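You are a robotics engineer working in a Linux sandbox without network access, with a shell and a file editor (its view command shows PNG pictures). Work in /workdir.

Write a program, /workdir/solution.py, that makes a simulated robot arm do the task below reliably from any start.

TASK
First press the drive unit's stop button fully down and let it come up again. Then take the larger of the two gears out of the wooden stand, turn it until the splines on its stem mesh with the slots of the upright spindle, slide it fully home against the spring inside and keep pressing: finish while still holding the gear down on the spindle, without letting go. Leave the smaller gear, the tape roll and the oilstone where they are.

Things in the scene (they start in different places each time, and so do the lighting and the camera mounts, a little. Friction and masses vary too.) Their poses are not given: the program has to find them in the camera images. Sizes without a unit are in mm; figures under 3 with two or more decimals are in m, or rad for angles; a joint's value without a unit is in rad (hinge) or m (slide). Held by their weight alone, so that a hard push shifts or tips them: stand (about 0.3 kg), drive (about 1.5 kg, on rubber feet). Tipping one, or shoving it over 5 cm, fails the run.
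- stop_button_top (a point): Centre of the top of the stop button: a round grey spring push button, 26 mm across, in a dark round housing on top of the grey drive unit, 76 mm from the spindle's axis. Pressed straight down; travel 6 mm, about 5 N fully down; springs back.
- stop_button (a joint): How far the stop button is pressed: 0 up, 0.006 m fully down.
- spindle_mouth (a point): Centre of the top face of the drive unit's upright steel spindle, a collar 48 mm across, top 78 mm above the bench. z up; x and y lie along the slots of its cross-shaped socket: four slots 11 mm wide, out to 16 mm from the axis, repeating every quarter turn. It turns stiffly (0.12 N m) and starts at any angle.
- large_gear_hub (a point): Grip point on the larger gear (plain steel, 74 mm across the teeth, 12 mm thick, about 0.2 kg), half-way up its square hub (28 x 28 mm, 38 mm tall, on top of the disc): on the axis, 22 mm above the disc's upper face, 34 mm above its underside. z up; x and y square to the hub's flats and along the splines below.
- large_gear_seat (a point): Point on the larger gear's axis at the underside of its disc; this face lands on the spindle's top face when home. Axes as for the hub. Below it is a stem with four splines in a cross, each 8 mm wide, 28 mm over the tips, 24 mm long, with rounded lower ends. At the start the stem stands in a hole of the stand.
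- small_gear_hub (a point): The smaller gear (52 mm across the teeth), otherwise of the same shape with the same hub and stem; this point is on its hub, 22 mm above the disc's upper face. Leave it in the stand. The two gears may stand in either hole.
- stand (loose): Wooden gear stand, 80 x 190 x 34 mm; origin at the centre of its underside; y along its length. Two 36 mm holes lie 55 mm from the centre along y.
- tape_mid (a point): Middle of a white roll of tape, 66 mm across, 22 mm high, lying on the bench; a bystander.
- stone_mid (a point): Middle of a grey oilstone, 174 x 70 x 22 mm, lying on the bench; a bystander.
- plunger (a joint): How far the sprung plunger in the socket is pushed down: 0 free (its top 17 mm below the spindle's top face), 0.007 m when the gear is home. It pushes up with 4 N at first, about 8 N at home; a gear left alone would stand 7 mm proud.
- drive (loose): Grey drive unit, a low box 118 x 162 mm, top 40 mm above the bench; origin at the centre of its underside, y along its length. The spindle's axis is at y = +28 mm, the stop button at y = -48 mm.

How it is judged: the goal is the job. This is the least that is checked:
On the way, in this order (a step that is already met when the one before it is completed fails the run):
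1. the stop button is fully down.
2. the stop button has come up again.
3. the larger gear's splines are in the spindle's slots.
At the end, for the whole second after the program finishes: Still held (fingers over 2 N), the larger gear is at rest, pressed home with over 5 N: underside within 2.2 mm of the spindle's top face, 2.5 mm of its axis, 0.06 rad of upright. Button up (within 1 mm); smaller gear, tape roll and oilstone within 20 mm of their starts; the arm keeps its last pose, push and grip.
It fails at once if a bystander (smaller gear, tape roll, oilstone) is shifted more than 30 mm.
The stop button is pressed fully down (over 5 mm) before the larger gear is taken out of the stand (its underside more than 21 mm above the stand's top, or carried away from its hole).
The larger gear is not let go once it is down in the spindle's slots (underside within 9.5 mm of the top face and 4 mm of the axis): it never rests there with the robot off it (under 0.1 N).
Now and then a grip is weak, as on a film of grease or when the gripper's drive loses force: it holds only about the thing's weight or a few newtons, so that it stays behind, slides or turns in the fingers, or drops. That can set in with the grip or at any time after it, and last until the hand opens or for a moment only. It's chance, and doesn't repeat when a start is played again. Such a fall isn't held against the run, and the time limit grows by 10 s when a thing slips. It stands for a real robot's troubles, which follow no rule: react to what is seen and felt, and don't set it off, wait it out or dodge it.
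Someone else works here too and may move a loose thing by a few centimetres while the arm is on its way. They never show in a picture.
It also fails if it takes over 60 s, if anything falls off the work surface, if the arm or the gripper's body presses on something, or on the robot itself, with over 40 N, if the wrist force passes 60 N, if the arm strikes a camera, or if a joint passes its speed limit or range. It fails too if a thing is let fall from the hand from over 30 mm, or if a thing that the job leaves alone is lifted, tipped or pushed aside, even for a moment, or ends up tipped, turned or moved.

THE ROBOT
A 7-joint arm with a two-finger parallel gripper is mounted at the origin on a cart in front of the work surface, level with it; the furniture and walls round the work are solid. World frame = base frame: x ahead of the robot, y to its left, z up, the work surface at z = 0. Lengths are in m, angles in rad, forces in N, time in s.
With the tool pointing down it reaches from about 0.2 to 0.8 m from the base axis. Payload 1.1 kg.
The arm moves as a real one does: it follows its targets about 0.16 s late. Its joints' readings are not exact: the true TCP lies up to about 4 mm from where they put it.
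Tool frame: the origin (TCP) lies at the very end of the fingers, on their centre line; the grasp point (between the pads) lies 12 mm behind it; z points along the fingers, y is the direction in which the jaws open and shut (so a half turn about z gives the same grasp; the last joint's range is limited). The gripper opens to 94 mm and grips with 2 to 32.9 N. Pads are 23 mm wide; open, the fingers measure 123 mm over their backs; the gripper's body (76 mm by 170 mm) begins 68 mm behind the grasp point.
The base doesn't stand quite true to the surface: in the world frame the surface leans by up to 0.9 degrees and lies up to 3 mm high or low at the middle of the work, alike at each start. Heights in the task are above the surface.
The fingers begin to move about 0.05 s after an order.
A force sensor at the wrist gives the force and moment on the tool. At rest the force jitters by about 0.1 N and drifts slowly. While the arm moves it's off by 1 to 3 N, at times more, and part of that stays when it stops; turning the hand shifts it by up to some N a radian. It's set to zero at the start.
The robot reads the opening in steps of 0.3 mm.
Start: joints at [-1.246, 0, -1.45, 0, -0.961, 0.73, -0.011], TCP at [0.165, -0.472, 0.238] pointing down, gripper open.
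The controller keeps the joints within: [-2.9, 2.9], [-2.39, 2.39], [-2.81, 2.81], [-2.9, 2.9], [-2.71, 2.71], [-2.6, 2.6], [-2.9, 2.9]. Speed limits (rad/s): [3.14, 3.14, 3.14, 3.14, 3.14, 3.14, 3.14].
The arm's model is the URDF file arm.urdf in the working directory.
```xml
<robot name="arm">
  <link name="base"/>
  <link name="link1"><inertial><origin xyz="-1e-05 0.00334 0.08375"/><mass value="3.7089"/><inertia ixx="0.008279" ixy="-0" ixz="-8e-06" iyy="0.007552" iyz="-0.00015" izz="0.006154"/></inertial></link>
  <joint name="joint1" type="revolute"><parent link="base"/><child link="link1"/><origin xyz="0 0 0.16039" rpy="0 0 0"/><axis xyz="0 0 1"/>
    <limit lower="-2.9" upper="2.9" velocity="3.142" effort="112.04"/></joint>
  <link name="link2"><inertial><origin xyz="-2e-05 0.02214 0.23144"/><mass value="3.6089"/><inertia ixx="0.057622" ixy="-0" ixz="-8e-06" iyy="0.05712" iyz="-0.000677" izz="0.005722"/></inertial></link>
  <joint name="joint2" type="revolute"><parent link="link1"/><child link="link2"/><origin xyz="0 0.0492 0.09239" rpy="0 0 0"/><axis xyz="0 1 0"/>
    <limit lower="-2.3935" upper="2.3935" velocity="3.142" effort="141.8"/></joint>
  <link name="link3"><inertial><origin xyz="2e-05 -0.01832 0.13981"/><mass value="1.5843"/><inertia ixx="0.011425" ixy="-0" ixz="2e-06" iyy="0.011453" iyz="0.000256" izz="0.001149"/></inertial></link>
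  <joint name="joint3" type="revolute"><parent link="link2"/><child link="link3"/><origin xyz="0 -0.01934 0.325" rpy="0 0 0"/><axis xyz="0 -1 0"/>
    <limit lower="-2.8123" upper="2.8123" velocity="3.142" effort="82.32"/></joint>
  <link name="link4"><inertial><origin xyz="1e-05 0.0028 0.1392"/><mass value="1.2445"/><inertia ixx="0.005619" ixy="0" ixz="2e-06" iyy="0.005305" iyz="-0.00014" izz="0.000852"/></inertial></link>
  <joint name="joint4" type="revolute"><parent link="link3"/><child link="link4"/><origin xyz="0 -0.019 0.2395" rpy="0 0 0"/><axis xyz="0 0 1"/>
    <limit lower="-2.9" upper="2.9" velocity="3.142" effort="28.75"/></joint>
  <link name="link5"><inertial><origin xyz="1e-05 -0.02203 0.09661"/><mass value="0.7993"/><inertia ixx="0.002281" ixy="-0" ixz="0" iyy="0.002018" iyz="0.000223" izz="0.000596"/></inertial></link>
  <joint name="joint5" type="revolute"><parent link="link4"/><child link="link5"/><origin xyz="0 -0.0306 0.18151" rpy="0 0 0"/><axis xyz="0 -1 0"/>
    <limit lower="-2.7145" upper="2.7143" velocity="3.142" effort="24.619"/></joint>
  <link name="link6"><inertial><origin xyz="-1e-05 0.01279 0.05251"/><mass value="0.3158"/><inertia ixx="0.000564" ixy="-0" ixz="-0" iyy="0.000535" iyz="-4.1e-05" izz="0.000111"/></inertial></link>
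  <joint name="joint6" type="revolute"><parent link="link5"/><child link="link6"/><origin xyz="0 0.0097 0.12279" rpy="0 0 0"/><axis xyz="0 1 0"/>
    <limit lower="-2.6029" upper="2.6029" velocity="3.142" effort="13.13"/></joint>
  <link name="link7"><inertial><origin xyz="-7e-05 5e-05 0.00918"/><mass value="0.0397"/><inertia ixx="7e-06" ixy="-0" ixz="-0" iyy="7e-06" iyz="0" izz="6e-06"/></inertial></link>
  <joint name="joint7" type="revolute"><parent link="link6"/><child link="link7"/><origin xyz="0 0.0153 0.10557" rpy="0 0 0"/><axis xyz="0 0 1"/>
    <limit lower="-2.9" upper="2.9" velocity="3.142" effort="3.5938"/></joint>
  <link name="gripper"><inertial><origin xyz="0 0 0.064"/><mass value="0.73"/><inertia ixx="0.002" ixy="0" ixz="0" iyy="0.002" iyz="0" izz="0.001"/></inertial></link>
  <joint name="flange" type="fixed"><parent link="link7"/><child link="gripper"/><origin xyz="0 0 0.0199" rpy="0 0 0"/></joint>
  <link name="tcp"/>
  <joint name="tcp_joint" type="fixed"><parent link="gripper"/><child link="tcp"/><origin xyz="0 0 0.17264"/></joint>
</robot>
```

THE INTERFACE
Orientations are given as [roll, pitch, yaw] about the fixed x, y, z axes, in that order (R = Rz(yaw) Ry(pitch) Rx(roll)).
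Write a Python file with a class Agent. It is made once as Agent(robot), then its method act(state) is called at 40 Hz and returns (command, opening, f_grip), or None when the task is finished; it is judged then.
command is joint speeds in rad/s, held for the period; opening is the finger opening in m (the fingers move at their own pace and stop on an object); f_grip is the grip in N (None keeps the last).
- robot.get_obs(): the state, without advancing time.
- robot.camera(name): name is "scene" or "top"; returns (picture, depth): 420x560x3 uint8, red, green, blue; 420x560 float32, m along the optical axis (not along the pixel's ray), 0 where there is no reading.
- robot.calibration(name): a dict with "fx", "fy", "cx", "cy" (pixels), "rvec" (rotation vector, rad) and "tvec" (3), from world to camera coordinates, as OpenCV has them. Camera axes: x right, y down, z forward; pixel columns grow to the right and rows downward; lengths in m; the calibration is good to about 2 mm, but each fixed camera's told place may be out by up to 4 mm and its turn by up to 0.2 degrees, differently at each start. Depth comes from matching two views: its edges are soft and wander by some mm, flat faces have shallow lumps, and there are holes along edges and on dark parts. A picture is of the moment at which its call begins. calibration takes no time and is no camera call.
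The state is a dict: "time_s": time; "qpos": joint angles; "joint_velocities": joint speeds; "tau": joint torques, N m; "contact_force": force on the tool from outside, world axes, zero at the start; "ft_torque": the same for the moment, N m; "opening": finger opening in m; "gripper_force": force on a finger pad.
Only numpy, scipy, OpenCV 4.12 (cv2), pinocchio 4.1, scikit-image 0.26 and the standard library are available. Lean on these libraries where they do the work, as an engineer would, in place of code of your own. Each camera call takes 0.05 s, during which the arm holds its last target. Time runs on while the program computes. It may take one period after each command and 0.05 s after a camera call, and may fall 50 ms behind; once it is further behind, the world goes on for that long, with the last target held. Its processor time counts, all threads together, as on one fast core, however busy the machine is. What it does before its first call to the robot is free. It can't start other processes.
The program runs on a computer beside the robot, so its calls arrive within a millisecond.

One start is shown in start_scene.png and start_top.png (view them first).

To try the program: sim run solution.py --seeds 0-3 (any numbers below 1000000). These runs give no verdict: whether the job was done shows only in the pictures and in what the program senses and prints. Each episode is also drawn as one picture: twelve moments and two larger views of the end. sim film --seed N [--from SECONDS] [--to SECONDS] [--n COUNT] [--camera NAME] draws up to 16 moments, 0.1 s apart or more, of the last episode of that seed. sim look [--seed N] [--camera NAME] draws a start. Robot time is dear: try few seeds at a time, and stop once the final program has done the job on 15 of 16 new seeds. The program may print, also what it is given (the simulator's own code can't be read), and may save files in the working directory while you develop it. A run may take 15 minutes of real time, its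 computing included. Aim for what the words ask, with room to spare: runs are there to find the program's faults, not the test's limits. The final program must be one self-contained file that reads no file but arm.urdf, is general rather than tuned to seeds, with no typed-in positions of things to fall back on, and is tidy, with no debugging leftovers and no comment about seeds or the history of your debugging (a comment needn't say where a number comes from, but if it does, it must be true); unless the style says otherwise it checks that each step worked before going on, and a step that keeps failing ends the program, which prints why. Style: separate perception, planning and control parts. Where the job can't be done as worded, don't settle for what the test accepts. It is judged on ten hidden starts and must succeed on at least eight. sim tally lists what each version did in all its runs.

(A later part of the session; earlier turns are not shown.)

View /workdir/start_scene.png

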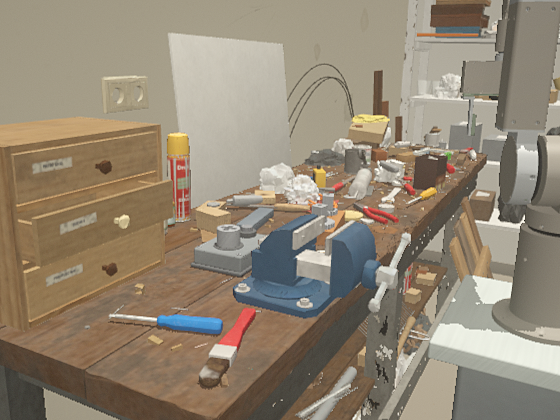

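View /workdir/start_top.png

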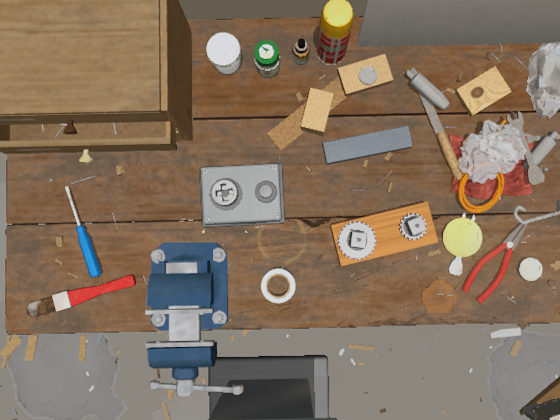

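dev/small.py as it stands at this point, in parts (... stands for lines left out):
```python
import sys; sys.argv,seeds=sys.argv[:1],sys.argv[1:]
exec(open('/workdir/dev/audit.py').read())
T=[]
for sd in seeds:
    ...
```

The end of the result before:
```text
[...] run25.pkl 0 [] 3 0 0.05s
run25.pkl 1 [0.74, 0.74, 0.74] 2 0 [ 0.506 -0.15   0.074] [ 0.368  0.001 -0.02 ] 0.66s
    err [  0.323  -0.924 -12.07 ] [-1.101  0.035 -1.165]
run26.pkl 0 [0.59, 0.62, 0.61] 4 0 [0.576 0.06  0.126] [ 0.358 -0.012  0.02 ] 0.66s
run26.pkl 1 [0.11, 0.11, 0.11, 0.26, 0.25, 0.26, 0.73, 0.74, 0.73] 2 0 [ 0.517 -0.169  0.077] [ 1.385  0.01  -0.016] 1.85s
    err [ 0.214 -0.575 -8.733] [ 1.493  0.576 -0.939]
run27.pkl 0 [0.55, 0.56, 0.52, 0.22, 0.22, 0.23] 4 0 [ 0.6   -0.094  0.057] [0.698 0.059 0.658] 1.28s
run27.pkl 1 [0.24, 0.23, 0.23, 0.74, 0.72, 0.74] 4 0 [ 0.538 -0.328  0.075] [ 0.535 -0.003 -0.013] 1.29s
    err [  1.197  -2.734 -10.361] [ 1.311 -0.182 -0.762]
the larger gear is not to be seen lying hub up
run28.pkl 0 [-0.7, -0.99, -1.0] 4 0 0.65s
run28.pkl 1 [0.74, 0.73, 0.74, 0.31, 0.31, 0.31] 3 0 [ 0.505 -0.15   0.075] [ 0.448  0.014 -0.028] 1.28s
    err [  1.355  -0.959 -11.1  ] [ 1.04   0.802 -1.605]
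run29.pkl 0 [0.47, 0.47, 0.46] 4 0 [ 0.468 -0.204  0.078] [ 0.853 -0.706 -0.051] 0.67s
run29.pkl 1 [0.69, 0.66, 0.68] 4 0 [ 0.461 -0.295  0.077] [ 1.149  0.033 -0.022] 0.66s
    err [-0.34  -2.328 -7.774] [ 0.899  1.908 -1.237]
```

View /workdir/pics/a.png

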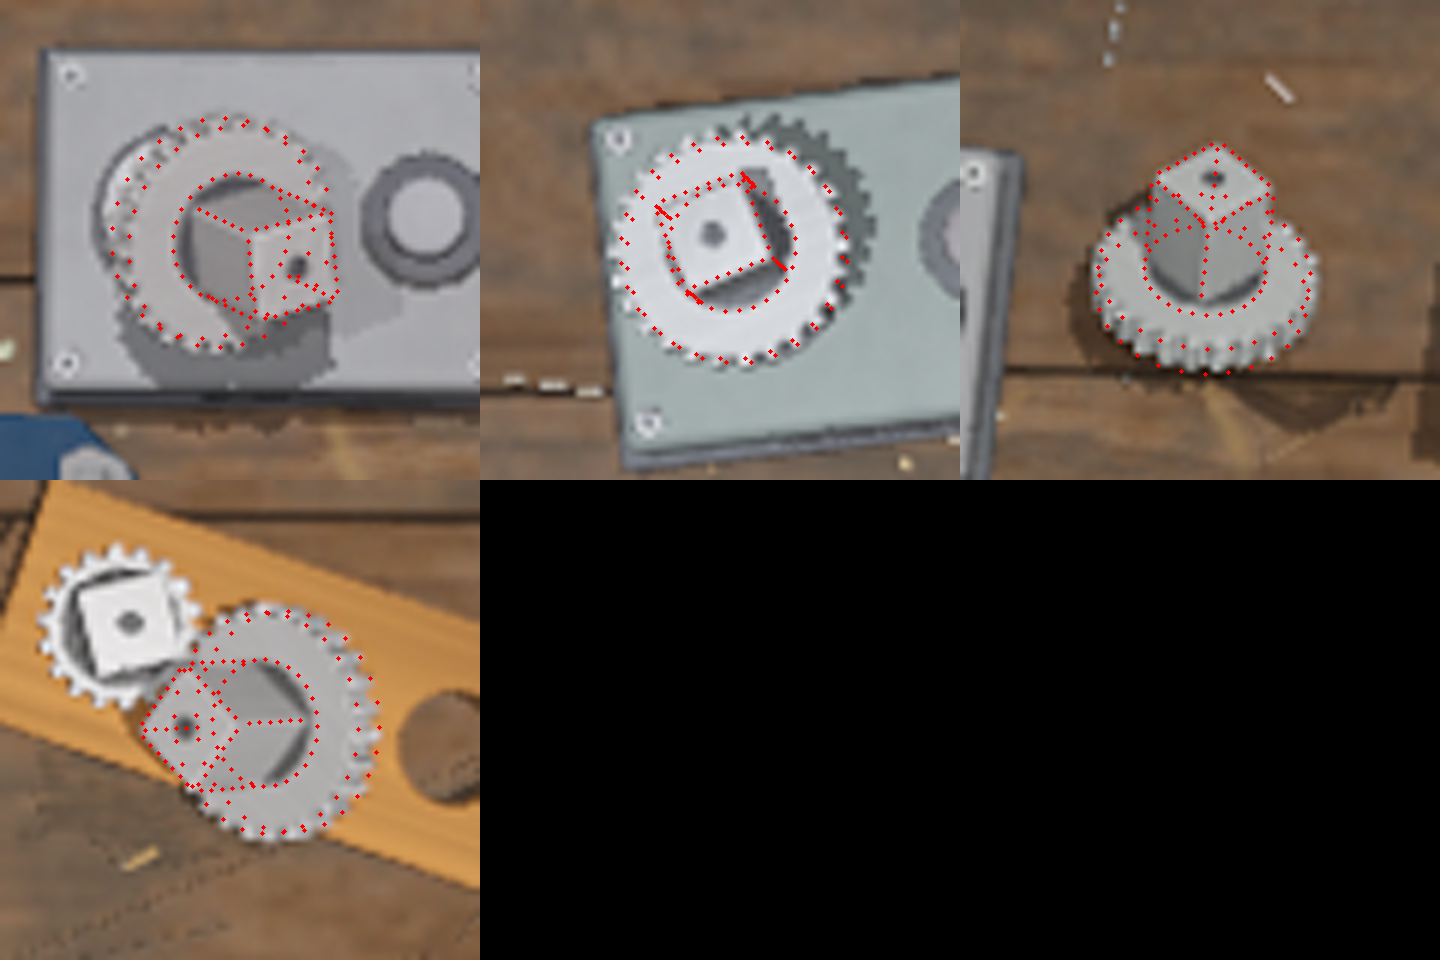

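```bash
cd /workdir; cp solution.py dev/v_before_rewrite.py; cat > solution.py <<'E'
"""Press the drive's stop button, then seat the larger gear on the spindle and hold it home.

Perception   finds the drive and the gear in the top camera's pictures.
Planning     solves the arm's kinematics and picks hand poses that clear the clutter.
Control      turns poses into joint speeds and makes the guarded moves.
The job      runs the steps, checks each one and repeats those that failed.

Lengths are in m, angles in rad, forces in N. Heights are above the bench.
"""
from collections import deque
from dataclasses import dataclass

import cv2
import numpy as np
import pinocchio as pin
from scipy import ndimage, optimize
from scipy.spatial.transform import Rotation

DT = 1 / 40
QUARTER = np.pi / 2
UP = np.array([0.0, 0.0, 1.0])

DRIVE_SIZE, DRIVE_TOP = (0.118, 0.162), 0.040
SPINDLE_Y, SPINDLE_RADIUS, SPINDLE_TOP = 0.028, 0.024, 0.078
SLOT_WIDTH, SLOT_REACH, PLUNGER_TRAVEL = 0.011, 0.016, 0.007
BUTTON_Y, BUTTON_RADIUS, BUTTON_TRAVEL, BUTTON_TOP = -0.048, 0.013, 0.006, 0.062
STAND_TOP = 0.034
GEAR_RADIUS, DISC_THICKNESS, STEM_LENGTH = 0.037, 0.012, 0.024
HUB_WIDTH, HUB_RISE = 0.028, 0.041      # the rise is from the disc's upper face to the hub's top
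DOT_RADIUS, BOSS_RADIUS = 0.0035, 0.019  # the dark spot on the hub and the dark patch under it
PAD_WIDTH = 0.023


class StepFailed(Exception):
    """A step did not work; the message says why."""


def turn2(angle):
    return np.array([[np.cos(angle), -np.sin(angle)], [np.sin(angle), np.cos(angle)]])


def heading(angle):
    return np.array([np.cos(angle), np.sin(angle)])


def wrap(angle, period):
    return (angle + period / 2) % period - period / 2


def attitude_matrix(attitude):
    """(yaw, tilt about x, tilt about y): a turn about the vertical, then a tilt. Takes stacks too."""
    vector = np.asarray(attitude)[..., [1, 2, 0]]
    return (Rotation.from_rotvec(vector * (1 - UP)) * Rotation.from_rotvec(vector * UP)).as_matrix()


# ======================================================================================
# Perception
# ======================================================================================

class Bench:
    """The work surface: a plane that passes through z = 0 at the middle of the work."""

    def __init__(self, slope, middle):
        self.slope, self.middle = slope, middle
        self.normal = np.append(-slope, 1) / np.sqrt(1 + slope @ slope)

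    def point(self, xy, height):
        return np.concatenate([xy, ((xy - self.middle) @ self.slope + height)[..., None]], -1)

    def height(self, point):
        return point[..., 2] - (point[..., :2] - self.middle) @ self.slope


class Camera:
    """Takes pictures, and corrects the depth's scale so that the bench lies where it should."""

    def __init__(self, robot, name):
        self.robot, self.name = robot, name
        cal = robot.calibration(name)
        self.focal, self.centre = np.array([cal["fx"], cal["fy"]]), np.array([cal["cx"], cal["cy"]])
        self.rotation = Rotation.from_rotvec(np.ravel(cal["rvec"])).as_matrix()
        self.position = -self.rotation.T @ np.ravel(cal["tvec"])
        self.rays = self.bench = None
        self.depth_scale = 1.0

    def project(self, points):
        local = (points - self.position) @ self.rotation.T
        return local[..., :2] / local[..., 2:] * self.focal + self.centre

    def meet(self, rows, columns, height):
        """Where the pixels' rays meet the plane at that height."""
        rays = self.rays[rows, columns]
        reach = (height - self.bench.height(self.position)) / (rays[..., 2] - rays[..., :2] @ self.bench.slope)
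        return self.position + rays * reach[..., None]

    def look(self, frames=2):
        pictures, depths = map(np.array, zip(*(self.robot.camera(self.name) for _ in range(frames))))
        depth = depths.sum(0) / np.maximum((depths > 0).sum(0), 1)
        if self.bench is None:
            self._find_bench(depth)
        points = self.position + self.rays * (depth * self.depth_scale)[..., None]
        return View(self, pictures.mean(0, dtype=np.float32), points, depth > 0)

    def _find_bench(self, depth):
        pixels = np.dstack(np.meshgrid(np.arange(depth.shape[1]), np.arange(depth.shape[0])))
        self.rays = np.dstack([(pixels - self.centre) / self.focal, np.ones(depth.shape)]) @ self.rotation
        points = (self.position + self.rays * depth[..., None])[depth > 0][::7]
        points = points[(abs(points[:, 2]) < 0.04) & (np.hypot(points[:, 0], points[:, 1]) < 0.85)]
        middle = np.median(points[:, :2], axis=0)
        design = np.column_stack([points[:, :2] - middle, np.ones(len(points))])
        plane = np.array([0, 0, np.median(points[:, 2])])
        for tolerance in (0.015, 0.008, 0.005, 0.005, 0.005):
            near = abs(design @ plane - points[:, 2]) < tolerance
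            plane = np.linalg.lstsq(design[near], points[near, 2], rcond=None)[0]
        self.depth_scale = self.position[2] / (self.position[2] - plane[2])
        self.bench = Bench(plane[:2], middle)


def read(layer, pixels):
    return ndimage.map_coordinates(layer, [pixels[..., 1], pixels[..., 0]], order=1, mode="nearest")


class View:
    """One picture from above, as layers that can be sampled on planes parallel to the bench."""

    GREY_WARMTH = 0.085     # (red - blue) / (red + green + blue) is below this on metal, above it on wood
    ARM_HEIGHT = 0.17       # whatever is higher is the arm or the furniture

    def __init__(self, camera, picture, points, valid):
        self.camera, self.points, self.valid = camera, points, valid
        self.brightness = picture.mean(-1)
        self.log_brightness = np.log(self.brightness + 10)
        self.warmth = (picture[..., 0] - picture[..., 2]) / (picture.sum(-1) + 1)
        self.grey = (abs(self.warmth) < self.GREY_WARMTH).astype(np.float32)
        nearest = ndimage.distance_transform_edt(~valid, return_distances=False, return_indices=True)
        self.height = camera.bench.height(points)[tuple(nearest)].astype(np.float32)

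    def sample(self, layer, xy, height):
        return read(layer, self.camera.project(self.camera.bench.point(xy, height)))

    def shade(self, xy, height):
        """Brightness, scaled so that a clear edge on the surface at xy is a step of about 1."""
        return self.brightness / (0.25 * np.median(self.sample(self.brightness, xy, height)))

    def grey_things(self, height):
        """Yields (centre, yaw, size) of the rectangle round each; its y runs along its length."""
        mask = ((self.grey > 0) & (self.height > 0.012) & (self.height < 0.15)).astype(np.uint8)
        mask = cv2.morphologyEx(mask, cv2.MORPH_OPEN, np.ones((5, 5), np.uint8))
        for contour in cv2.findContours(mask, cv2.RETR_EXTERNAL, cv2.CHAIN_APPROX_NONE)[0]:
            outline = self.camera.meet(contour[:, 0, 1], contour[:, 0, 0], height)[:, :2]
            centre, size, degrees = cv2.minAreaRect((outline * 1000).astype(np.float32))
            yaw = np.radians(degrees) + (QUARTER if size[0] > size[1] else 0)
            yield np.array(centre) / 1000, yaw, np.sort(size) / 1000


# ---- outlines, as (points, normals), and how they are fitted to a picture

def grid(half, step):
    ticks = np.arange(-round(half / step), round(half / step) + 1) * step
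    return np.dstack(np.meshgrid(ticks, ticks)).reshape(-1, 2)


def ring(radius, count=48):
    return radius * heading(np.arange(count) * 2 * np.pi / count).T


def circle(radius, count=48, sign=1):
    return ring(radius, count), ring(sign, count)


def edge(start, end, normal, count):
    return np.linspace(start, end, count), np.tile(normal, (count, 1))


def joined(*outlines):
    return tuple(np.vstack(parts) for parts in zip(*outlines))


def fourfold(outline):
    """The outline repeated every quarter turn."""
    return joined(*([part @ turn2(k * QUARTER).T for part in outline] for k in range(4)))


def polish(cost, count):
    """Minimises a cost of `count` steps, each scaled so that 1 is a small change: (steps, cost)."""
    simplex = np.vstack([np.zeros(count), np.eye(count)])
    best = optimize.minimize(cost, simplex[0], method="Nelder-Mead",
                             options=dict(initial_simplex=simplex, xatol=0.08, fatol=2e-3))
    return best.x, best.fun


def fit_outline(view, shade, outline, height, guess, reach, turning=False):
    """Places an outline where the shade darkens most along its normals: (xy, yaw, contrast)."""
    points, normals = outline
    pairs = np.stack([points - 0.0011 * normals, points + 0.0011 * normals])

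    def contrast(centres, yaw):
        inner, outer = view.sample(shade, centres[:, None] + (pairs @ turn2(yaw).T)[:, None], height)
        return np.tanh(inner - outer).mean(-1)

    centres, yaws = guess + grid(reach, 0.001), np.arange(0, QUARTER, 0.07) if turning else [0.0]
    scores = np.array([contrast(centres, yaw) for yaw in yaws])
    k, i = np.unravel_index(scores.argmax(), scores.shape)

    def placed(steps):
        return centres[i:i + 1] + 0.0005 * steps[:2], yaws[k] + 0.025 * steps[2:].sum()

    steps, cost = polish(lambda steps: -contrast(*placed(steps))[0], 3 if turning else 2)
    centre, yaw = placed(steps)
    return centre[0], yaw, -cost


# ---- the drive

SOCKET_OUTLINE = fourfold(joined(
    edge((0.007, SLOT_WIDTH / 2), (SLOT_REACH - 0.001, SLOT_WIDTH / 2), (0, -1), 6),
    edge((0.007, -SLOT_WIDTH / 2), (SLOT_REACH - 0.001, -SLOT_WIDTH / 2), (0, 1), 6),
    edge((SLOT_REACH, -0.004), (SLOT_REACH, 0.004), (-1, 0), 4)))


@dataclass
class Drive:
    centre: np.ndarray
    spindle: np.ndarray
    slot_yaw: float
    button: np.ndarray
    view: View


def find_drive(view):
    """The grey box by its size, then the spindle, its slots and the button by their edges."""
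    boxes = [(abs(size - DRIVE_SIZE).max(), centre, yaw) for centre, yaw, size in view.grey_things(DRIVE_TOP)]
    misfit, centre, yaw = min(boxes, key=lambda box: box[0], default=(np.inf, None, None))
    if misfit > 0.018:
        raise StepFailed("the drive unit is not to be seen")

    along = heading(yaw + QUARTER)
    along = max((along, -along),
                key=lambda way: view.sample(view.height, centre + SPINDLE_Y * way + ring(0.016), SPINDLE_TOP).mean())
    shade = view.shade(centre + grid(0.05, 0.01), DRIVE_TOP)
    spindle, _, collar = fit_outline(view, shade, circle(SPINDLE_RADIUS), SPINDLE_TOP, centre + SPINDLE_Y * along, 0.009)
    _, slot_yaw, slots = fit_outline(view, shade, SOCKET_OUTLINE, SPINDLE_TOP, spindle, 0.001, turning=True)
    expected = spindle + (BUTTON_Y - SPINDLE_Y) * along
    button, _, cap = fit_outline(view, shade, circle(BUTTON_RADIUS), BUTTON_TOP, expected, 0.004)
    if min(collar, slots) < 0.25:
        raise StepFailed("the spindle is not clear in the picture")
    return Drive(centre, spindle, slot_yaw, button if cap > 0.15 else expected, view)


def has_moved(before, after, xy, radius):
    """Whether height and colour have both changed near xy, where the arm hides neither picture."""
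    hidden = ndimage.maximum_filter(np.maximum(before.height, after.height), 11) > 0.105
    near = np.linalg.norm(before.points[..., :2] - xy, axis=-1) < radius
    changed = (abs(after.height - before.height) > 0.018) & (abs(after.warmth - before.warmth) > 0.05)
    return ndimage.binary_opening(changed & near & ~hidden).sum() > 40


# ---- the gear in its stand

HUB_OUTLINE = joined(fourfold(edge((HUB_WIDTH / 2, -0.011), (HUB_WIDTH / 2, 0.011), (1, 0), 12)),
                     circle(DOT_RADIUS, 12, sign=-1))


@dataclass
class Gear:
    top: np.ndarray         # x, y and height of the middle of the hub's top
    attitude: np.ndarray
    in_stand: bool
    view: View


def find_gear_in_stand(view):
    """A grey disc of the larger gear's size, at the stand's height, with a hub in its middle."""
    disc = STAND_TOP + DISC_THICKNESS
    for centre, _, size in view.grey_things(disc):
        face = centre + ring(0.028)
        # The gaps between the teeth make the grey patch some 7 mm narrower than the gear.
        if (abs(size - (2 * GEAR_RADIUS - 0.007)).max() < 0.007
                and abs(np.median(view.sample(view.height, face, disc)) - disc) < 0.014):
            axis, yaw, contrast = fit_outline(view, view.shade(face, disc), HUB_OUTLINE, disc + HUB_RISE,
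                                              centre, 0.003, turning=True)
            if contrast > 0.3:
                return Gear(np.append(axis, disc + HUB_RISE), np.array([yaw, 0, 0]), True, view)
    raise StepFailed("the larger gear is not to be seen in the stand")


# ---- the gear after a fall; its model has its origin in the middle of the hub's top

def gear_edges():
    """Points on the gear's edges, their tangents, and the normals of the two faces that meet there."""
    rows = []
    for out in np.pad(ring(1, 4), ((0, 0), (0, 1))):
        along = np.cross(UP, out)
        rows += [(out * HUB_WIDTH / 2 + along * s, along, out, UP) for s in np.linspace(-0.011, 0.011, 7)]
        rows += [((out + along) * HUB_WIDTH / 2 - UP * s, UP, out, along) for s in np.linspace(0.004, 0.032, 6)]
    for out in np.pad(ring(1, 28), ((0, 0), (0, 1))):
        rim, along = out * (GEAR_RADIUS - 0.002) - UP * HUB_RISE, np.cross(UP, out)
        rows += [(rim, along, out, UP), (rim - UP * DISC_THICKNESS, along, out, -UP),
                 (out * BOSS_RADIUS - UP * (HUB_RISE - 0.001), along, UP, UP)]
    return np.array(rows).transpose(1, 0, 2)


GEAR_EDGES = gear_edges()
GEAR_FACES = np.vstack([np.column_stack([ring(0.028, 16), np.full(16, -HUB_RISE)]),
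                        np.pad(fourfold(edge((0.0115, -0.0115), (0.0115, 0.006), (1, 0), 4))[0], ((0, 0), (0, 1)))])
ON_DISC = GEAR_FACES[:, 2] < 0


def behind_hub(points, sights):
    """Which of the gear's points its hub hides, for each line of sight in the gear's own axes."""
    half = HUB_WIDTH / 2 - 0.001
    corners = np.array([(-half, -half, -HUB_RISE), (half, half, -0.001)])
    crossings = (corners[:, None, None] - points) / sights[:, None]
    return np.maximum(crossings.min(0).max(-1), 0) < crossings.max(0).min(-1)


def gear_likeness(view, top, attitudes):
    """For each attitude about the hub's top: how well the gear fits, and how much higher its disc is seen."""
    camera, turn = view.camera, attitude_matrix(attitudes).transpose(0, 2, 1)
    sights = turn @ (camera.position - top)
    points, tangents, face_a, face_b = GEAR_EDGES
    pixels = camera.project(top + points @ turn)
    along = camera.project(top + (points + 0.001 * tangents) @ turn) - pixels
    length = np.linalg.norm(along, axis=-1)
    across = along[..., ::-1] * (1, -1) / (length[..., None] + 1e-6)
    weight = length * (np.maximum(sights @ face_a.T, sights @ face_b.T) > 0) * ~behind_hub(points, sights)
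    steps = [read(layer, pixels + across) - read(layer, pixels - across) for layer in (view.log_brightness, view.warmth)]
    edges = np.average(np.tanh(np.hypot(*steps) / 0.2), -1, weight)

    surface, seen = top + GEAR_FACES @ turn, ~behind_hub(GEAR_FACES, sights)
    pixels = camera.project(surface)
    excess = read(view.height, pixels) - camera.bench.height(surface)
    misfit = np.average(np.minimum(abs(excess - np.average(excess, -1, seen)[:, None]), 0.02), -1, seen)
    uneven = read(view.log_brightness, pixels[:, ~ON_DISC]).std(-1)
    likeness = edges - 10 * misfit - 2 * uneven - (1 - read(view.grey, pixels)).mean(-1)
    return likeness, np.average(excess, -1, seen & ON_DISC)


def find_dots(view):
    """Positions of small dark spots on raised metal, like the one on a hub."""
    smooth = ndimage.gaussian_filter(view.log_brightness, 1.0)
    raised = (ndimage.minimum_filter(view.height, 5) > 0.025) & (ndimage.maximum_filter(view.height, 9) < view.ARM_HEIGHT)
    on_metal = ndimage.minimum_filter(view.grey, 5) > 0
    spots = np.argwhere((smooth == ndimage.minimum_filter(smooth, 5)) & raised & on_metal)
    surround = read(smooth, spots[:, None, ::-1] + ring(3.0, 12)).min(-1)
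    rows, columns = spots[surround - smooth[tuple(spots.T)] > 0.15].T
    return view.camera.meet(rows, columns, view.height[rows, columns])


def find_fallen_gear(view, before):
    """The larger gear anywhere and at any slant, starting from a hub's dot that was not there before."""
    tilts = [tilt * heading(bearing) for tilt in np.arange(0, 1.1, 0.12)
             for bearing in np.linspace(0, 2 * np.pi, 1 + int(50 * np.sin(tilt)), endpoint=False)]
    attitudes = np.array([(yaw, *tilt) for tilt in tilts for yaw in np.arange(0, QUARTER, 0.2)])

    def refine(top, attitude):
        def placed(steps):
            return top + np.append(0.001 * steps[:2], 0), (attitude + 0.06 * steps[2:])[None]

        steps, cost = polish(lambda steps: 0.01 * steps[:2] @ steps[:2] - gear_likeness(view, *placed(steps))[0][0], 5)
        return -cost, *placed(steps)

    old_dots, fits = find_dots(before), []
    for top in find_dots(view):
        if np.linalg.norm(old_dots - top, axis=1).min(initial=np.inf) > 0.012:
            fits += [refine(top, attitudes[k]) for k in np.argsort(-gear_likeness(view, top, attitudes)[0])[:3]]
    likeness, top, attitude = max(fits, key=lambda fit: fit[0], default=(0, None, None))
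    if likeness < 0.35:
        raise StepFailed("the larger gear is not to be seen, in the stand or lying with its hub up")
    sight = view.camera.position - top
    top = top + sight / sight[2] * (gear_likeness(view, top, attitude)[1][0] + 0.003)   # soft depth reads low
    attitude = attitude[0] if np.hypot(*attitude[0, 1:]) > 0.10 else attitude[0] * (1, 0, 0)
    return Gear(np.append(top[:2], view.camera.bench.height(top)), attitude, False, view)


def surroundings(first, before, after):
    """(x, y, height) of the bench and what stands on it, without the arm or the gear that fell."""
    height = np.minimum(before.height, after.height)
    height = np.where(ndimage.maximum_filter(height, 15) > View.ARM_HEIGHT, first.height, height)
    rows, columns = np.nonzero(height > -0.02)
    return np.column_stack([first.camera.meet(rows, columns, height[rows, columns])[:, :2], height[rows, columns]])


def tall_things(view):
    """(x, y, height) of whatever the hand does not pass over in any case."""
    tall = (view.height > 0.10) & view.valid
    return np.column_stack([view.points[tall][:, :2], view.height[tall] + 0.004])


# ======================================================================================
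# Planning
# ======================================================================================

def hand_pose(xy, height, yaw, tilt=(0.0, 0.0)):
    """Fingertip position and attitude. Untilted, the jaws move at right angles to heading(yaw)."""
    return np.array([*xy, height, yaw, *tilt])


def moved(pose, by):
    return pose + np.pad(by, (0, len(pose) - len(by)))


class Kinematics:
    def __init__(self):
        self.model = pin.buildModelFromUrdf("arm.urdf")
        self.data = self.model.createData()
        self.tcp = self.model.getFrameId("tcp")

    def forward(self, q):
        pin.framesForwardKinematics(self.model, self.data, q)
        frame = self.data.oMf[self.tcp]
        return frame.translation.copy(), frame.rotation.copy()

    def error(self, q, position, rotation):
        at, turned = self.forward(q)
        return np.concatenate([position - at, pin.log3(rotation @ turned.T)])

    def inverse(self, q, position, rotation):
        """Joint 5 is left alone, so that a pose is always reached with the same posture."""
        for _ in range(3):
            error = self.error(q, position, rotation)
            jacobian = pin.computeFrameJacobian(self.model, self.data, q, self.tcp, pin.LOCAL_WORLD_ALIGNED)
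            jacobian[:, 4] = 0
            q = q + jacobian.T @ np.linalg.solve(jacobian @ jacobian.T + 1e-5 * np.eye(6), error)
        return np.clip(q, self.model.lowerPositionLimit + 0.05, self.model.upperPositionLimit - 0.05)


class Planner:
    """Keeps the hand clear of obstacles, each a column below a point (x, y, height)."""

    MARGIN = 0.020
    WRIST_RANGE = 2.7
    # Centres and half sizes of boxes round the fingers, the body, the bracket on its side, the neck
    # and the wrist. The origin is between the fingertips, x is the heading and z runs up the hand.
    HAND = np.array([[(0, 0, 0.040), (0.012, 0.043, 0.040)], [(0, 0, 0.127), (0.023, 0.085, 0.047)],
                     [(0.027, 0, 0.115), (0.027, 0.015, 0.035)], [(0, 0, 0.220), (0.025, 0.025, 0.050)],
                     [(0, 0, 0.305), (0.060, 0.060, 0.035)]])

    def __init__(self, tops):
        tops = np.unique(np.round(tops / (0.003, 0.003, 0.004)), axis=0) * (0.003, 0.003, 0.004)
        below = np.vstack([tops - UP * drop for drop in np.arange(0.04, 0.3, 0.04)])
        self.tree = spatial.KDTree(np.vstack([tops, below[below[:, 2] > 0.03]]))

    def clearance(self, pose, enough=MARGIN):
        """Distance from the hand to the nearest obstacle, or `enough` if it is more."""
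        turn = attitude_matrix(pose[3:])
        for centre, half in self.HAND:
            centre = pose[:3] + turn @ centre
            near = self.tree.data[self.tree.query_ball_point(centre, np.linalg.norm(half) + enough)]
            enough = np.linalg.norm(np.maximum(abs((near - centre) @ turn) - half, 0), axis=1).min(initial=enough)
        return enough

    def best_turn(self, pose, period, preferred):
        """The pose turned by whole periods: with the most room, and otherwise nearest the preferred yaw."""
        untwisted = np.arctan2(pose[1], pose[0]) - pose[3]
        turns = np.arange(np.ceil((untwisted - self.WRIST_RANGE) / period), (untwisted + self.WRIST_RANGE) / period)
        return max((moved(pose, (0, 0, 0, turn * period)) for turn in turns),
                   key=lambda pose: self.clearance(pose) - 0.003 * abs(pose[3] - preferred))

    def route(self, start, goal, least_height):
        """Up, across and down, crossing at the lowest height that leaves room."""
        room = 0.8 * min(self.clearance(start), self.clearance(goal))
        for height in np.arange(max(least_height, start[2], goal[2]), 0.35, 0.02):
            ends = [moved(pose, UP * (height - pose[2])) for pose in (start, goal)]
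            if all(self.clearance(pose) >= room for pose in np.linspace(*ends, 16)):
                return [*ends, goal]
        raise StepFailed("there is no free way for the hand")

    def lookout(self, xy, standoff, least_height, yaw):
        """A pose short of xy, from which the arm does not hide it from the top camera."""
        reach = max(np.linalg.norm(xy) - standoff, 0.28)
        pose = hand_pose(xy / np.linalg.norm(xy) * reach, least_height, yaw)
        while self.clearance(pose) < self.MARGIN:
            pose[2] += 0.01
        return pose


def trajectory(start, waypoints, speed=0.30, turn_speed=1.1, overlap=0.3):
    """Poses, one per period: minimum-jerk legs, each begun up to `overlap` s before the last one ends."""
    legs = np.diff([start, *waypoints], axis=0)
    legs = legs[abs(legs).max(axis=1) > 1e-5]
    if not len(legs):
        return []
    lengths, turns = np.linalg.norm(legs[:, :3], axis=1), np.linalg.norm(legs[:, 3:], axis=1)
    spans = np.max([lengths / speed, 2.2 * np.sqrt(lengths), turns / turn_speed, np.sqrt(turns)], axis=0) + 0.1
    starts = np.cumsum([0, *(spans[:-1] - np.minimum(overlap, 0.35 * np.minimum(spans[:-1], spans[1:])))])
    times = np.arange(1, np.ceil((starts + spans).max() / DT) + 1) * DT
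    u = np.clip((times[:, None] - starts) / spans, 0, 1)
    return start + (u ** 3 * (10 - 15 * u + 6 * u ** 2)) @ legs


# ======================================================================================
# Control
# ======================================================================================

class Arm:
    """Sensing and motion primitives. Each motion is a generator that yields one command per period."""

    MAX_JOINT_SPEED = 2.5
    COLLISION_FORCE = 15.0
    SENSOR_TO_TIPS = 0.18
    POINTING_DOWN = np.diag([-1.0, 1.0, -1.0])

    def __init__(self, kinematics, bench, state):
        self.kinematics, self.bench = kinematics, bench
        self.lean = Rotation.align_vectors([bench.normal], [UP])[0].as_matrix()
        self.shift = np.zeros(3)        # from where the camera sees a thing to where the arm feels it
        self.wrenches, self.wrench_zero = deque(maxlen=12), np.zeros(6)
        self.sense(state)
        self.joint_target = np.array(state["qpos"], float)
        self.target = hand_pose(self.position()[:2], self.position()[2], self.yaw())
        self.opening, self.grip = state["opening"], 10.0
        self.holding = False

    # ---- sensing

    def sense(self, state):
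        self.state = state
        self.wrenches.append(np.concatenate([state["contact_force"], state["ft_torque"]]))

    def position(self):
        """x, y and height of the fingertips, as the camera would see them."""
        point = self.kinematics.forward(np.array(self.state["qpos"]))[0] - self.shift
        return np.append(point[:2], self.bench.height(point))

    def yaw(self):
        jaws = self.kinematics.forward(np.array(self.state["qpos"]))[1][:, 1]
        return np.arctan2(-jaws[0], jaws[1])

    def wrench(self, samples):
        return np.mean(list(self.wrenches)[-samples:], axis=0) - self.wrench_zero

    def force(self, samples=2):
        return self.wrench(samples)[:3]

    def side_force(self):
        """The sideways force at the fingertips, from its moment, which is the steadier signal."""
        moment = self.wrench(1)[3:]
        return np.array([-moment[1], moment[0]]) / self.SENSOR_TO_TIPS

    def zero_force(self):
        self.wrench_zero = np.mean(self.wrenches, axis=0)

    def recalibrate(self, shift):
        """Adds to the shift without moving the arm."""
        point = self.bench.point(self.target[:2], self.target[2]) - shift
        self.shift = self.shift + shift
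        self.target[:3] = *point[:2], self.bench.height(point)

    # ---- free moves

    def tool_frame(self, pose):
        return (self.bench.point(pose[:2], pose[2]) + self.shift,
                self.lean @ attitude_matrix(pose[3:]) @ self.POINTING_DOWN)

    def can_follow(self, waypoints):
        q = self.joint_target
        for pose in trajectory(self.target, waypoints):
            frame = self.tool_frame(pose)
            q, last = self.kinematics.inverse(q, *frame), q
            if abs(self.kinematics.error(q, *frame)).max() > 0.001 or abs(q - last).max() > 1.2 * self.MAX_JOINT_SPEED * DT:
                return False
        return True

    def tick(self):
        speeds = (self.kinematics.inverse(self.joint_target, *self.tool_frame(self.target)) - self.joint_target) / DT
        speeds /= max(1, abs(speeds).max() / self.MAX_JOINT_SPEED)
        self.joint_target += speeds * DT
        yield speeds, self.opening, self.grip
        if self.holding and self.state["opening"] < HUB_WIDTH - 0.006:
            self.holding = False
            raise StepFailed("the gear slipped out of the fingers")

    def wait(self, seconds):
        for _ in range(round(seconds / DT)):
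            yield from self.tick()

    def move(self, waypoints, settle=0.0):
        """A move through free space, broken off if the hand meets something."""
        start_force = self.force(4)
        for pose in trajectory(self.target, waypoints):
            self.target = pose.copy()
            yield from self.tick()
            if np.linalg.norm(self.force() - start_force) > self.COLLISION_FORCE:
                self.target[:3] = self.position()
                raise StepFailed("the hand met something on its way")
        yield from self.wait(settle)

    def withdraw(self, by, speed=0.30):
        """A move away from things. The force is not watched, as it may begin in contact."""
        for pose in trajectory(self.target, [moved(self.target, by)], speed):
            self.target = pose.copy()
            yield from self.tick()

    def rise(self, height):
        yield from self.withdraw(UP * max(height - self.target[2], 0))

    # ---- moves near and against things

    def approach(self, goal, speed):
        """Straight to a pose on the way to which nothing should be touched."""
        count = int(np.linalg.norm(goal[:3] - self.target[:3]) / (speed * DT)) + 2
        for pose in [*np.linspace(self.target, goal, count), *[goal] * 10]:
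            self.target = pose.copy()
            yield from self.tick()
            if np.linalg.norm(self.force()) > 4.0:
                self.target[:3] = self.position()
                raise StepFailed("the fingers came down on something")

    def touch(self, direction, distance, speed=0.012):
        """Sideways until the fingers touch something; returns where, or None if they never did."""
        for _ in range(round(distance / (speed * DT))):
            self.target[:2] += speed * DT * direction
            yield from self.tick()
            if self.side_force() @ direction < -0.7:
                contact = self.position()[:2]
                self.target[:2] -= direction * (direction @ (self.target[:2] - contact) + 0.002)
                return contact
        return None

    def give_way(self):
        """Moves a little with the sideways force."""
        side = self.force()[:2]
        excess = max(np.linalg.norm(side) - 2.0, 0)
        self.target[:2] += side / (excess + 2.0) * min(0.0008 * excess, 0.006) * DT

    def push_down(self, force, floor, speed, yielding=False):
        """Down until the force is felt or the target is at the floor; returns rows of (height, force)."""
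        trace = [(self.position()[2], self.force()[2])]
        while trace[-1][1] < force and self.target[2] > floor:
            easing = np.clip(1.3 - trace[-1][1] / force, 0.3, 1)
            self.target[2] = max(self.target[2] - speed * easing * DT, floor)
            if yielding:
                self.give_way()
            yield from self.tick()
            trace.append((self.position()[2], self.force()[2]))
        return np.array(trace)

    def ease_off(self, distance, speed=0.020):
        """Slowly up from a push; returns how far up something kept pressing on the fingers."""
        start, followed = self.position()[2], 0.0
        while self.position()[2] < start + distance and self.target[2] < start + distance + 0.02:
            self.target[2] += speed * DT
            yield from self.tick()
            if self.force(1)[2] > 0.8:
                followed = self.position()[2] - start
        return followed

    def wriggle(self, force, seconds):
        """Presses lightly while turning to and fro on a widening spiral; True once the hand sinks."""
        centre, level = self.target.copy(), self.position()[2]
        for time in np.arange(0, seconds, DT):
            self.target[:2] = centre[:2] + 0.009 * (time / seconds) ** 0.7 * heading(3.5 * time)
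            self.target[3] = centre[3] + 0.20 * min(0.3 + time / 3, 1) * np.sin(5.7 * time)
            self.target[2] += np.clip(0.0015 * (self.force()[2] - force), -0.01, 0.01) * DT
            yield from self.tick()
            if self.position()[2] < level - 0.0025:
                self.target[:2] = self.position()[:2]
                self.target[3] += wrap(self.yaw() - self.target[3], 2 * np.pi)
                return True
        return False

    # ---- the fingers

    def close(self, grip):
        """Closes the fingers until both their opening and their force are steady."""
        self.opening, self.grip = 0.0, grip
        readings = deque(maxlen=7)
        for _ in range(60):
            yield from self.tick()
            readings.append((self.state["opening"], self.state["gripper_force"]))
            if len(readings) == readings.maxlen and (np.ptp(readings, axis=0) < (0.0004, 1.0)).all():
                break

    def narrow(self, opening, grip):
        """Closes slowly to an opening at which nothing should be touched yet."""
        self.grip = grip
        while self.opening > opening:
            self.opening -= 0.05 * DT
            yield from self.tick()
            if np.linalg.norm(self.side_force()) > 1.5:
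                raise StepFailed("one finger touches too early")

    def open(self, opening):
        self.opening, self.holding = opening, False
        for _ in range(40):
            yield from self.tick()
            if abs(self.state["opening"] - opening) < 0.002:
                break


# ======================================================================================
# The job
# ======================================================================================

class Job:
    # Heights of the fingertips: on the move with an empty hand, the same with a fallen gear about,
    # on the disc of a gear whose stem clears the other gear's hub, and on the disc of the seated gear.
    CRUISE, HIGH_CRUISE, CARRY, HOME = 0.120, 0.175, 0.146, SPINDLE_TOP + DISC_THICKNESS
    # Fingertips above the disc: as a rule, on a fallen gear, and where the hand needs room at the spindle.
    LOW_GRIP, MIDDLE_GRIP, HIGH_GRIP = 0.002, 0.009, 0.022
    LIGHT_FORCE, FIRM_FORCE = 2.0, 30.0
    HUB_OPENING = 0.054
    LIFT_SWERVE = 0.003     # joint friction pulls the hand this far inward as it starts to rise
    SEATING_PUSH, FINAL_PUSH = 11.0, 20.0

    def __init__(self, robot):
        self.camera = Camera(robot, "top")
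        self.first_view = self.stand_view = self.camera.look()
        self.planner = Planner(tall_things(self.first_view))
        self.arm = Arm(Kinematics(), self.camera.bench, robot.get_obs())
        self.drive = self.gear = None
        self.drive_in_doubt = True
        self.gear_taken = False
        self.grip_height = 0.0

    def say(self, text):
        print(f"[{self.arm.state['time_s']:4.1f} s] {text}")

    def run(self):
        try:
            self.drive, self.gear = find_drive(self.first_view), find_gear_in_stand(self.first_view)
            yield from self.attempt(self.press_button, 3)
            yield from self.attempt(self.feel_spindle, 3)
            yield from self.attempt(self.fit_gear, 5)
            yield from self.attempt(self.hold_home, 3)
        except StepFailed as failure:
            self.say(f"giving up: {failure}")

    def attempt(self, step, tries):
        for remaining in reversed(range(tries)):
            try:
                return (yield from step())
            except StepFailed as failure:
                if not remaining:
                    raise StepFailed(f"{step.__name__} failed {tries} times, at last because {failure}") from failure
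                self.say(f"{step.__name__}: {failure}; trying again")

    # ---- moving and looking

    def cruise_height(self):
        if self.arm.holding:
            return self.CARRY + self.grip_height
        return self.HIGH_CRUISE if self.gear_taken else self.CRUISE

    def travel(self, goal, settle, least_height=None):
        route = self.planner.route(self.arm.target, goal, least_height or self.cruise_height())
        yield from self.arm.move(route, settle)

    def look_for(self, find, xy, standoff, yaw):
        """Stands back from xy and looks; stands further back if the thing is not found."""
        yield from self.arm.rise(self.cruise_height())
        for extra in (0.0, 0.10):
            yield from self.travel(self.planner.lookout(xy, standoff + extra, self.cruise_height(), yaw), 0.15)
            try:
                return find(self.camera.look())
            except StepFailed:
                if extra:
                    raise

    def drive_has_moved(self):
        return has_moved(self.drive.view, self.camera.look(1), self.drive.centre, 0.13)

    def go_over_drive(self, pose_for, least_height=None):
        """Goes to pose_for(drive). The drive stays in doubt until the caller has felt it there."""
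        for _ in range(3):
            if self.drive_in_doubt:
                self.drive = yield from self.look_for(find_drive, self.drive.centre, 0.19, pose_for(self.drive)[3])
                least_height = None
            self.drive_in_doubt = True
            yield from self.travel(pose_for(self.drive), 0.25, least_height)
            if not self.drive_has_moved():
                yield from self.arm.wait(0.1)
                self.arm.zero_force()
                return
            self.say("the drive has been moved")
        raise StepFailed("the drive does not stay in its place")

    # ---- the stop button

    def above_button(self, drive):
        pressing = hand_pose(drive.button, BUTTON_TOP - 0.010, 0.0)
        return moved(self.planner.best_turn(pressing, 0.15, self.round_spindle(drive)[3]), UP * 0.034)

    def press_button(self):
        arm = self.arm
        arm.opening = 0.0
        yield from self.go_over_drive(self.above_button)
        trace = yield from arm.push_down(9.0, BUTTON_TOP - 0.022, 0.020)
        yield from arm.wait(0.2)
        bottom = arm.position()[2]
        stroke = trace[trace[:, 1] < 1.0, 0].min(initial=1.0) - bottom
        height_error = bottom + BUTTON_TRAVEL - BUTTON_TOP
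        if arm.force()[2] < 8.0 or not 0.0054 < stroke < 0.009 or abs(height_error) > 0.010:
            raise StepFailed(f"that did not feel like the button (stroke {stroke * 1000:.1f} mm)")
        if (yield from arm.ease_off(BUTTON_TRAVEL + 0.002)) < 0.6 * BUTTON_TRAVEL:
            raise StepFailed("the button did not come up with the fingers")
        arm.recalibrate(UP * height_error)
        self.drive_in_doubt = False
        self.say(f"button pressed {stroke * 1000:.1f} mm and up again")

    # ---- where the spindle really is

    def round_spindle(self, drive):
        return self.planner.best_turn(hand_pose(drive.spindle, SPINDLE_TOP - 0.010, 0.0), 0.15, 0.0)

    def feel_spindle(self):
        """Touches the collar, then pinches it lightly, to learn how far camera and arm disagree."""
        arm, reach, slack, wide = self.arm, SPINDLE_RADIUS + PAD_WIDTH / 2, 0.014, 0.078

        def beside(drive):
            pose = self.round_spindle(drive)
            sides = [moved(pose, sign * (reach + slack) * heading(pose[3])) for sign in (-1, 1)]
            side = max(sides, key=lambda side: self.planner.clearance(side, 0.05)
                       + 0.1 * np.linalg.norm(side[:2] - drive.button))
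            return moved(side, UP * 0.020)

        arm.opening = 0.006
        yield from self.go_over_drive(beside, SPINDLE_TOP + 0.014)
        spindle, jaws = self.drive.spindle, heading(arm.target[3] + QUARTER)
        inward = (spindle - arm.target[:2]) / (reach + slack)
        yield from arm.approach(moved(arm.target, -UP * 0.020), 0.035)
        arm.zero_force()
        contact = yield from arm.touch(inward, 2 * slack + 0.004)
        if contact is None:
            raise StepFailed("the spindle is not where it was seen")
        error = inward * (inward @ (contact - spindle) + reach)
        yield from arm.wait(0.2)
        yield from arm.open(wide)
        yield from arm.move([moved(arm.target, spindle + error - arm.target[:2])], 0.3)
        if np.linalg.norm(arm.force(4)) > 3.0:
            yield from arm.withdraw(-inward * slack)
            raise StepFailed("the hand touches something beside the spindle")
        yield from arm.close(self.LIGHT_FORCE)
        gap = arm.state["opening"] - 2 * SPINDLE_RADIUS
        error += jaws * (jaws @ (arm.position()[:2] - spindle) + np.sign(jaws @ arm.side_force()) * max(gap, 0) / 2)
        yield from arm.open(wide)
        if gap < -0.002 or np.linalg.norm(error) > slack + 0.001:
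            raise StepFailed("the spindle is not where it was seen")
        arm.recalibrate(np.append(error, 0))
        self.drive_in_doubt = False
        self.say(f"spindle felt {np.linalg.norm(error) * 1000:.1f} mm from where it was seen")

    # ---- taking the gear

    def fit_gear(self):
        if not self.arm.holding:
            yield from self.grasp_gear()
            yield from self.lift_gear()
        yield from self.insert_gear()

    def find_gear(self, view):
        try:
            gear = find_gear_in_stand(view)
            self.stand_view = view
        except StepFailed:
            gear = find_fallen_gear(view, self.stand_view)
            self.drive_in_doubt = True
        return gear

    def seated_pose(self, drive, grip_height, preferred_yaw):
        pose = hand_pose(drive.spindle, self.HOME + grip_height, drive.slot_yaw)
        return self.planner.best_turn(pose, QUARTER, preferred_yaw)

    def plan_grasp(self, planner):
        """Chooses the grip height; returns the hand's pose on the hub and the pose just short of it."""
        gear = self.gear
        cramped = self.planner.clearance(self.seated_pose(self.drive, 0.0, 0.0)) < 0.010
        self.grip_height = self.HIGH_GRIP if cramped else self.LOW_GRIP if gear.in_stand else self.MIDDLE_GRIP
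        axis, depth = attitude_matrix(gear.attitude)[:, 2], HUB_RISE - self.grip_height
        preferred_yaw = 0.7 * self.seated_pose(self.drive, self.grip_height, 0.0)[3]
        grasp = planner.best_turn(np.concatenate([gear.top - axis * depth, gear.attitude]), QUARTER, preferred_yaw)
        return grasp, moved(grasp, axis * (depth + 0.014))

    def grasp_gear(self):
        arm = self.arm
        yield from arm.open(max(arm.opening, self.HUB_OPENING))
        yaw = self.plan_grasp(self.planner)[0][3]
        self.gear = yield from self.look_for(self.find_gear, self.gear.top[:2], 0.16, yaw)
        planner = self.planner
        if not self.gear.in_stand:
            self.say(f"the gear has fallen and leans by {np.hypot(*self.gear.attitude[1:]):.2f} rad")
            planner = Planner(surroundings(self.first_view, self.stand_view, self.gear.view))
        grasp, short = self.plan_grasp(planner)
        route = planner.route(arm.target, short, self.cruise_height())
        if min(planner.clearance(grasp), planner.clearance(short)) < 0.002 or not arm.can_follow([*route, grasp]):
            raise StepFailed("the hand cannot get at the gear's hub")
        arm.opening = self.HUB_OPENING
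        yield from arm.move(route, 0.3)
        try:
            yield from self.grip_hub(grasp)
        except StepFailed:
            yield from arm.open(self.HUB_OPENING)
            yield from arm.withdraw(short - arm.target)
            raise
        arm.holding = self.gear_taken = True

    def grip_hub(self, grasp):
        arm = self.arm
        arm.zero_force()
        yield from arm.approach(grasp, 0.040)
        arm.zero_force()
        yield from arm.narrow(HUB_WIDTH + 0.010, self.LIGHT_FORCE)
        yield from arm.close(self.LIGHT_FORCE)
        if not -0.002 < arm.state["opening"] - HUB_WIDTH < 0.008:
            raise StepFailed(f"the fingers closed to {arm.state['opening'] * 1000:.1f} mm, not on the hub")
        yield from arm.close(self.FIRM_FORCE)
        if abs(arm.state["opening"] - HUB_WIDTH) > 0.002:
            raise StepFailed("the hub does not sit squarely in the fingers")
        if self.grip_is_weak():
            raise StepFailed(f"the grip is weak ({arm.state['gripper_force']:.0f} N)")

    def grip_is_weak(self):
        return self.arm.state["gripper_force"] < 0.6 * self.FIRM_FORCE

    def lift_gear(self):
        arm, start = self.arm, self.arm.target.copy()
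        swerve = np.append(self.LIFT_SWERVE * start[:2] / np.linalg.norm(start[:2]), 0)
        yield from arm.withdraw(0.006 * (UP + attitude_matrix(start[3:])[:, 2]) + swerve, 0.025)
        if not self.grip_is_weak():
            yield from arm.withdraw(UP * max(self.cruise_height() - arm.target[2], 0.02) - swerve)
            yield from arm.wait(0.2)
        if self.grip_is_weak():
            yield from arm.push_down(6.0, start[2], 0.050)
            yield from arm.wait(0.2)
            yield from arm.open(self.HUB_OPENING)
            raise StepFailed("the grip went weak, so the gear was set down")
        self.say("gear lifted")

    # ---- seating the gear

    def above_spindle(self, drive):
        seated = self.seated_pose(drive, self.grip_height, self.arm.target[3])
        return moved(seated, UP * (self.CARRY - self.HOME - 0.006))

    def insert_gear(self):
        arm = self.arm
        self.drive_in_doubt = self.drive_in_doubt or self.drive_has_moved()
        yield from self.go_over_drive(self.above_spindle)
        traces = [(yield from arm.push_down(5.0, self.HOME + self.grip_height + STEM_LENGTH + 0.006, 0.035)),
                  (yield from self.push_gear(self.SEATING_PUSH, 0.022))]
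        for searches_left in (2, 1, 0):
            if self.grip_height < self.HIGH_GRIP or not (self.gear_is_home() or self.gear_is_on_top()):
                traces.append((yield from self.settle_grip()))
            if self.gear_is_home():
                break
            self.say(f"the gear stops {self.shortfall() * 1000:.1f} mm short of home")
            if not searches_left or not (yield from arm.wriggle(5.0, 5.0)):
                raise StepFailed("the splines do not find the slots")
            traces.append((yield from self.push_gear(self.SEATING_PUSH, 0.018)))
        heights, forces = np.vstack(traces).T
        on_plunger = forces[abs(heights - arm.position()[2] - 0.6 * PLUNGER_TRAVEL) < 0.002]
        if not len(on_plunger) or np.median(on_plunger) < 2.5:
            raise StepFailed("the gear went down without meeting the plunger")
        self.say("splines in the slots")

    def shortfall(self):
        return self.arm.position()[2] - self.HOME - self.grip_height

    def gear_is_home(self):
        return abs(self.shortfall()) < 0.003 and self.arm.force(4)[2] > self.SEATING_PUSH - 1.5

    def gear_is_on_top(self):
        return abs(self.shortfall() - STEM_LENGTH) < 0.004

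    def push_gear(self, force, speed):
        trace = yield from self.arm.push_down(force, self.HOME - 0.014, speed, yielding=True)
        yield from self.arm.wait(0.2)
        return trace

    def settle_grip(self):
        """Eases the grip and pushes until the fingertips bear on the disc, which undoes any slip."""
        self.arm.grip, self.grip_height = self.LIGHT_FORCE, 0.0
        yield from self.arm.wait(0.25)
        trace = yield from self.push_gear(self.SEATING_PUSH, 0.015)
        yield from self.arm.close(self.FIRM_FORCE)
        return trace

    def hold_home(self):
        arm = self.arm
        if self.grip_is_weak():
            self.say("the grip is weak: gripping anew, with the fingertips pressing on the disc all the while")
            yield from self.settle_grip()
            yield from arm.open(HUB_WIDTH + 0.012)
            yield from arm.close(self.FIRM_FORCE)
        yield from self.push_gear(self.FINAL_PUSH - 2.0, 0.007)
        level = arm.position()[2]
        yield from arm.wait(0.4)
        push = arm.force(6)[2]
        if abs(arm.position()[2] - level) > 0.0003 or push < self.FINAL_PUSH - 4.0 or self.shortfall() > 0.003:
            raise StepFailed("the gear does not stay pressed home")
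        if self.grip_is_weak() or abs(arm.state["opening"] - HUB_WIDTH) > 0.002:
            raise StepFailed("the gear is not held firmly")
        self.say(f"gear home, held down with {push:.0f} N")


class Agent:
    def __init__(self, robot):
        self.job = Job(robot)
        self.steps = self.job.run()

    def act(self, state):
        self.job.arm.sense(state)
        return next(self.steps, None)
E
sed -i 's/^from scipy import ndimage, optimize$/from scipy import ndimage, optimize, spatial/' solution.py
sed -i 's/p=a.pose()\[:3\],yaw=a.pose()\[3\]/p=a.position(),yaw=a.yaw()/' dev/wrap_tail.py
sed -i "s/; print('LOG',n)/; print('END short %.1f gh %.0f F'%(s.job.shortfall()*1e3,s.job.grip_height*1e3),a.force(6).round(1),'grip %.0f'%st['gripper_force'],'xy',((a.position()[:2]-s.job.drive.spindle)*1e3).round(1),'shift',(a.shift*1e3).round(1)); print('LOG',n)/" dev/wrap_tail.py
sed -i 's/arm.pose()/arm.position()/' dev/drop.py
python - <<'E'
s=open('/workdir/dev/audit.py').read()
s=s.replace("v.blobs(m&(v.height>.012),.046)","v.grey_things(.046)").replace("pts,n=circle(.0035,12); o['small']=fit_outline(v,v.brightness/50,joined(HUB_FLATS,(pts,-n)),.087,c,.004,QUARTER_YAWS,True)[:2]","o['small']=fit_outline(v,v.brightness/50,HUB_OUTLINE,.087,c,.004,True)[:2]")
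s=s.replace("    for c,y,sz in v.blobs(cv2.dilate(m.astype('u1'),np.ones((3,3))),.022):","    v.grey=cv2.dilate(v.grey,np.ones((3,3))); v.height=np.maximum(v.height,.02)\n    for c,y,sz in v.grey_things(.022):")
open('/workdir/dev/audit.py','w').write(s)
E
cat > dev/offline.py <<'E'
import sys,time,glob; sys.argv=sys.argv[:1]
exec(open('/workdir/dev/audit.py').read()); np.set_printoptions(precision=3)
import solution as S
rec=[]; fo=S.fit_outline
def spy(*a,**k): r=fo(*a,**k); rec.append(r[2]); return r
S.fit_outline=spy; rows=[]
for f in sorted(glob.glob('/workdir/data/run*.pkl')):
    log,pics,cal,_,top,_=pickle.load(open(f,'rb')); r=R(cal,pics[0][2]); c=Camera(r,'top'); v=c.look(1); rec.clear()
    d=find_drive(v); g=find_gear_in_stand(v); t=time.process_time(); P=Planner(tall_things(v)); t1=time.process_time(); P.best_turn(hand_pose(d.spindle,.068,0),.15,0); t2=time.process_time()
    face=g.top[:2]+ring(.028)
    rows.append([*rec,np.median(v.sample(v.warmth,d.centre+grid(.05,.01),.04)),np.median(v.sample(v.warmth,face,.046)),np.median(v.sample(v.height,face,.046))-.046,min(abs(s-DRIVE_SIZE).max() for _,_,s in v.grey_things(.04)),min(abs(s-.067).max() for _,_,s in v.grey_things(.046)),t1-t,t2-t1])
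    assert P.clearance(hand_pose(g.top[:2],.048,0))>.019
rows=np.array(rows); print(len(rows),'collar slots cap hub warmD warmG discH misfitD misfitG tPlan tTurn'); print(rows.min(0)); print(rows.max(0))
for f in sorted(glob.glob('/workdir/data/drops/*.pkl')):
    log,pics,cal,_,top,_=pickle.load(open(f,'rb')); r=R(cal,pics[0][2]); c=Camera(r,'top'); v0=c.look(1); r.p=top; v=c.look(1)
    try:
        t=time.process_time(); g=find_fallen_gear(v,v0); P=Planner(surroundings(v0,v0,v)); ax=attitude_matrix(g.attitude)[:,2]
        p=P.best_turn(np.r_[g.top-ax*.032,g.attitude],QUARTER,0); print(f[-9:],g.top,g.attitude,p,P.clearance(p),time.process_time()-t)
    except StepFailed as e: print(f[-9:],e)
E
python dev/offline.py
```

```text
37 collar slots cap hub warmD warmG discH misfitD misfitG tPlan tTurn
[ 0.759  0.537  0.308  0.535 -0.025 -0.023 -0.005  0.002  0.     0.059  0.005]
[0.924 0.918 0.684 0.769 0.02  0.027 0.001 0.009 0.002 0.102 0.03 ]
run24.pkl [ 0.532 -0.004  0.133] [ 0.174  0.655 -0.336] [ 0.542  0.015  0.11   0.174  0.655 -0.336] 0.02 0.7477714679999998
run25.pkl the larger gear is not to be seen, in the stand or lying with its hub up
run26.pkl [0.574 0.059 0.133] [0.399 0.    0.   ] [0.574 0.059 0.101 0.399 0.    0.   ] 0.02 0.8229602269999994
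run27.pkl [ 0.599 -0.094  0.068] [0.658 0.058 0.727] [ 0.578 -0.092  0.044  0.658  0.058  0.727] 0.014529725099771696 1.1878884880000005
run28.pkl the larger gear is not to be seen, in the stand or lying with its hub up
run29.pkl [ 0.467 -0.203  0.094] [ 0.859 -0.71  -0.044] [ 0.469 -0.223  0.07   0.859 -0.71  -0.044] 0.013465108204831756 0.784266688999999
```

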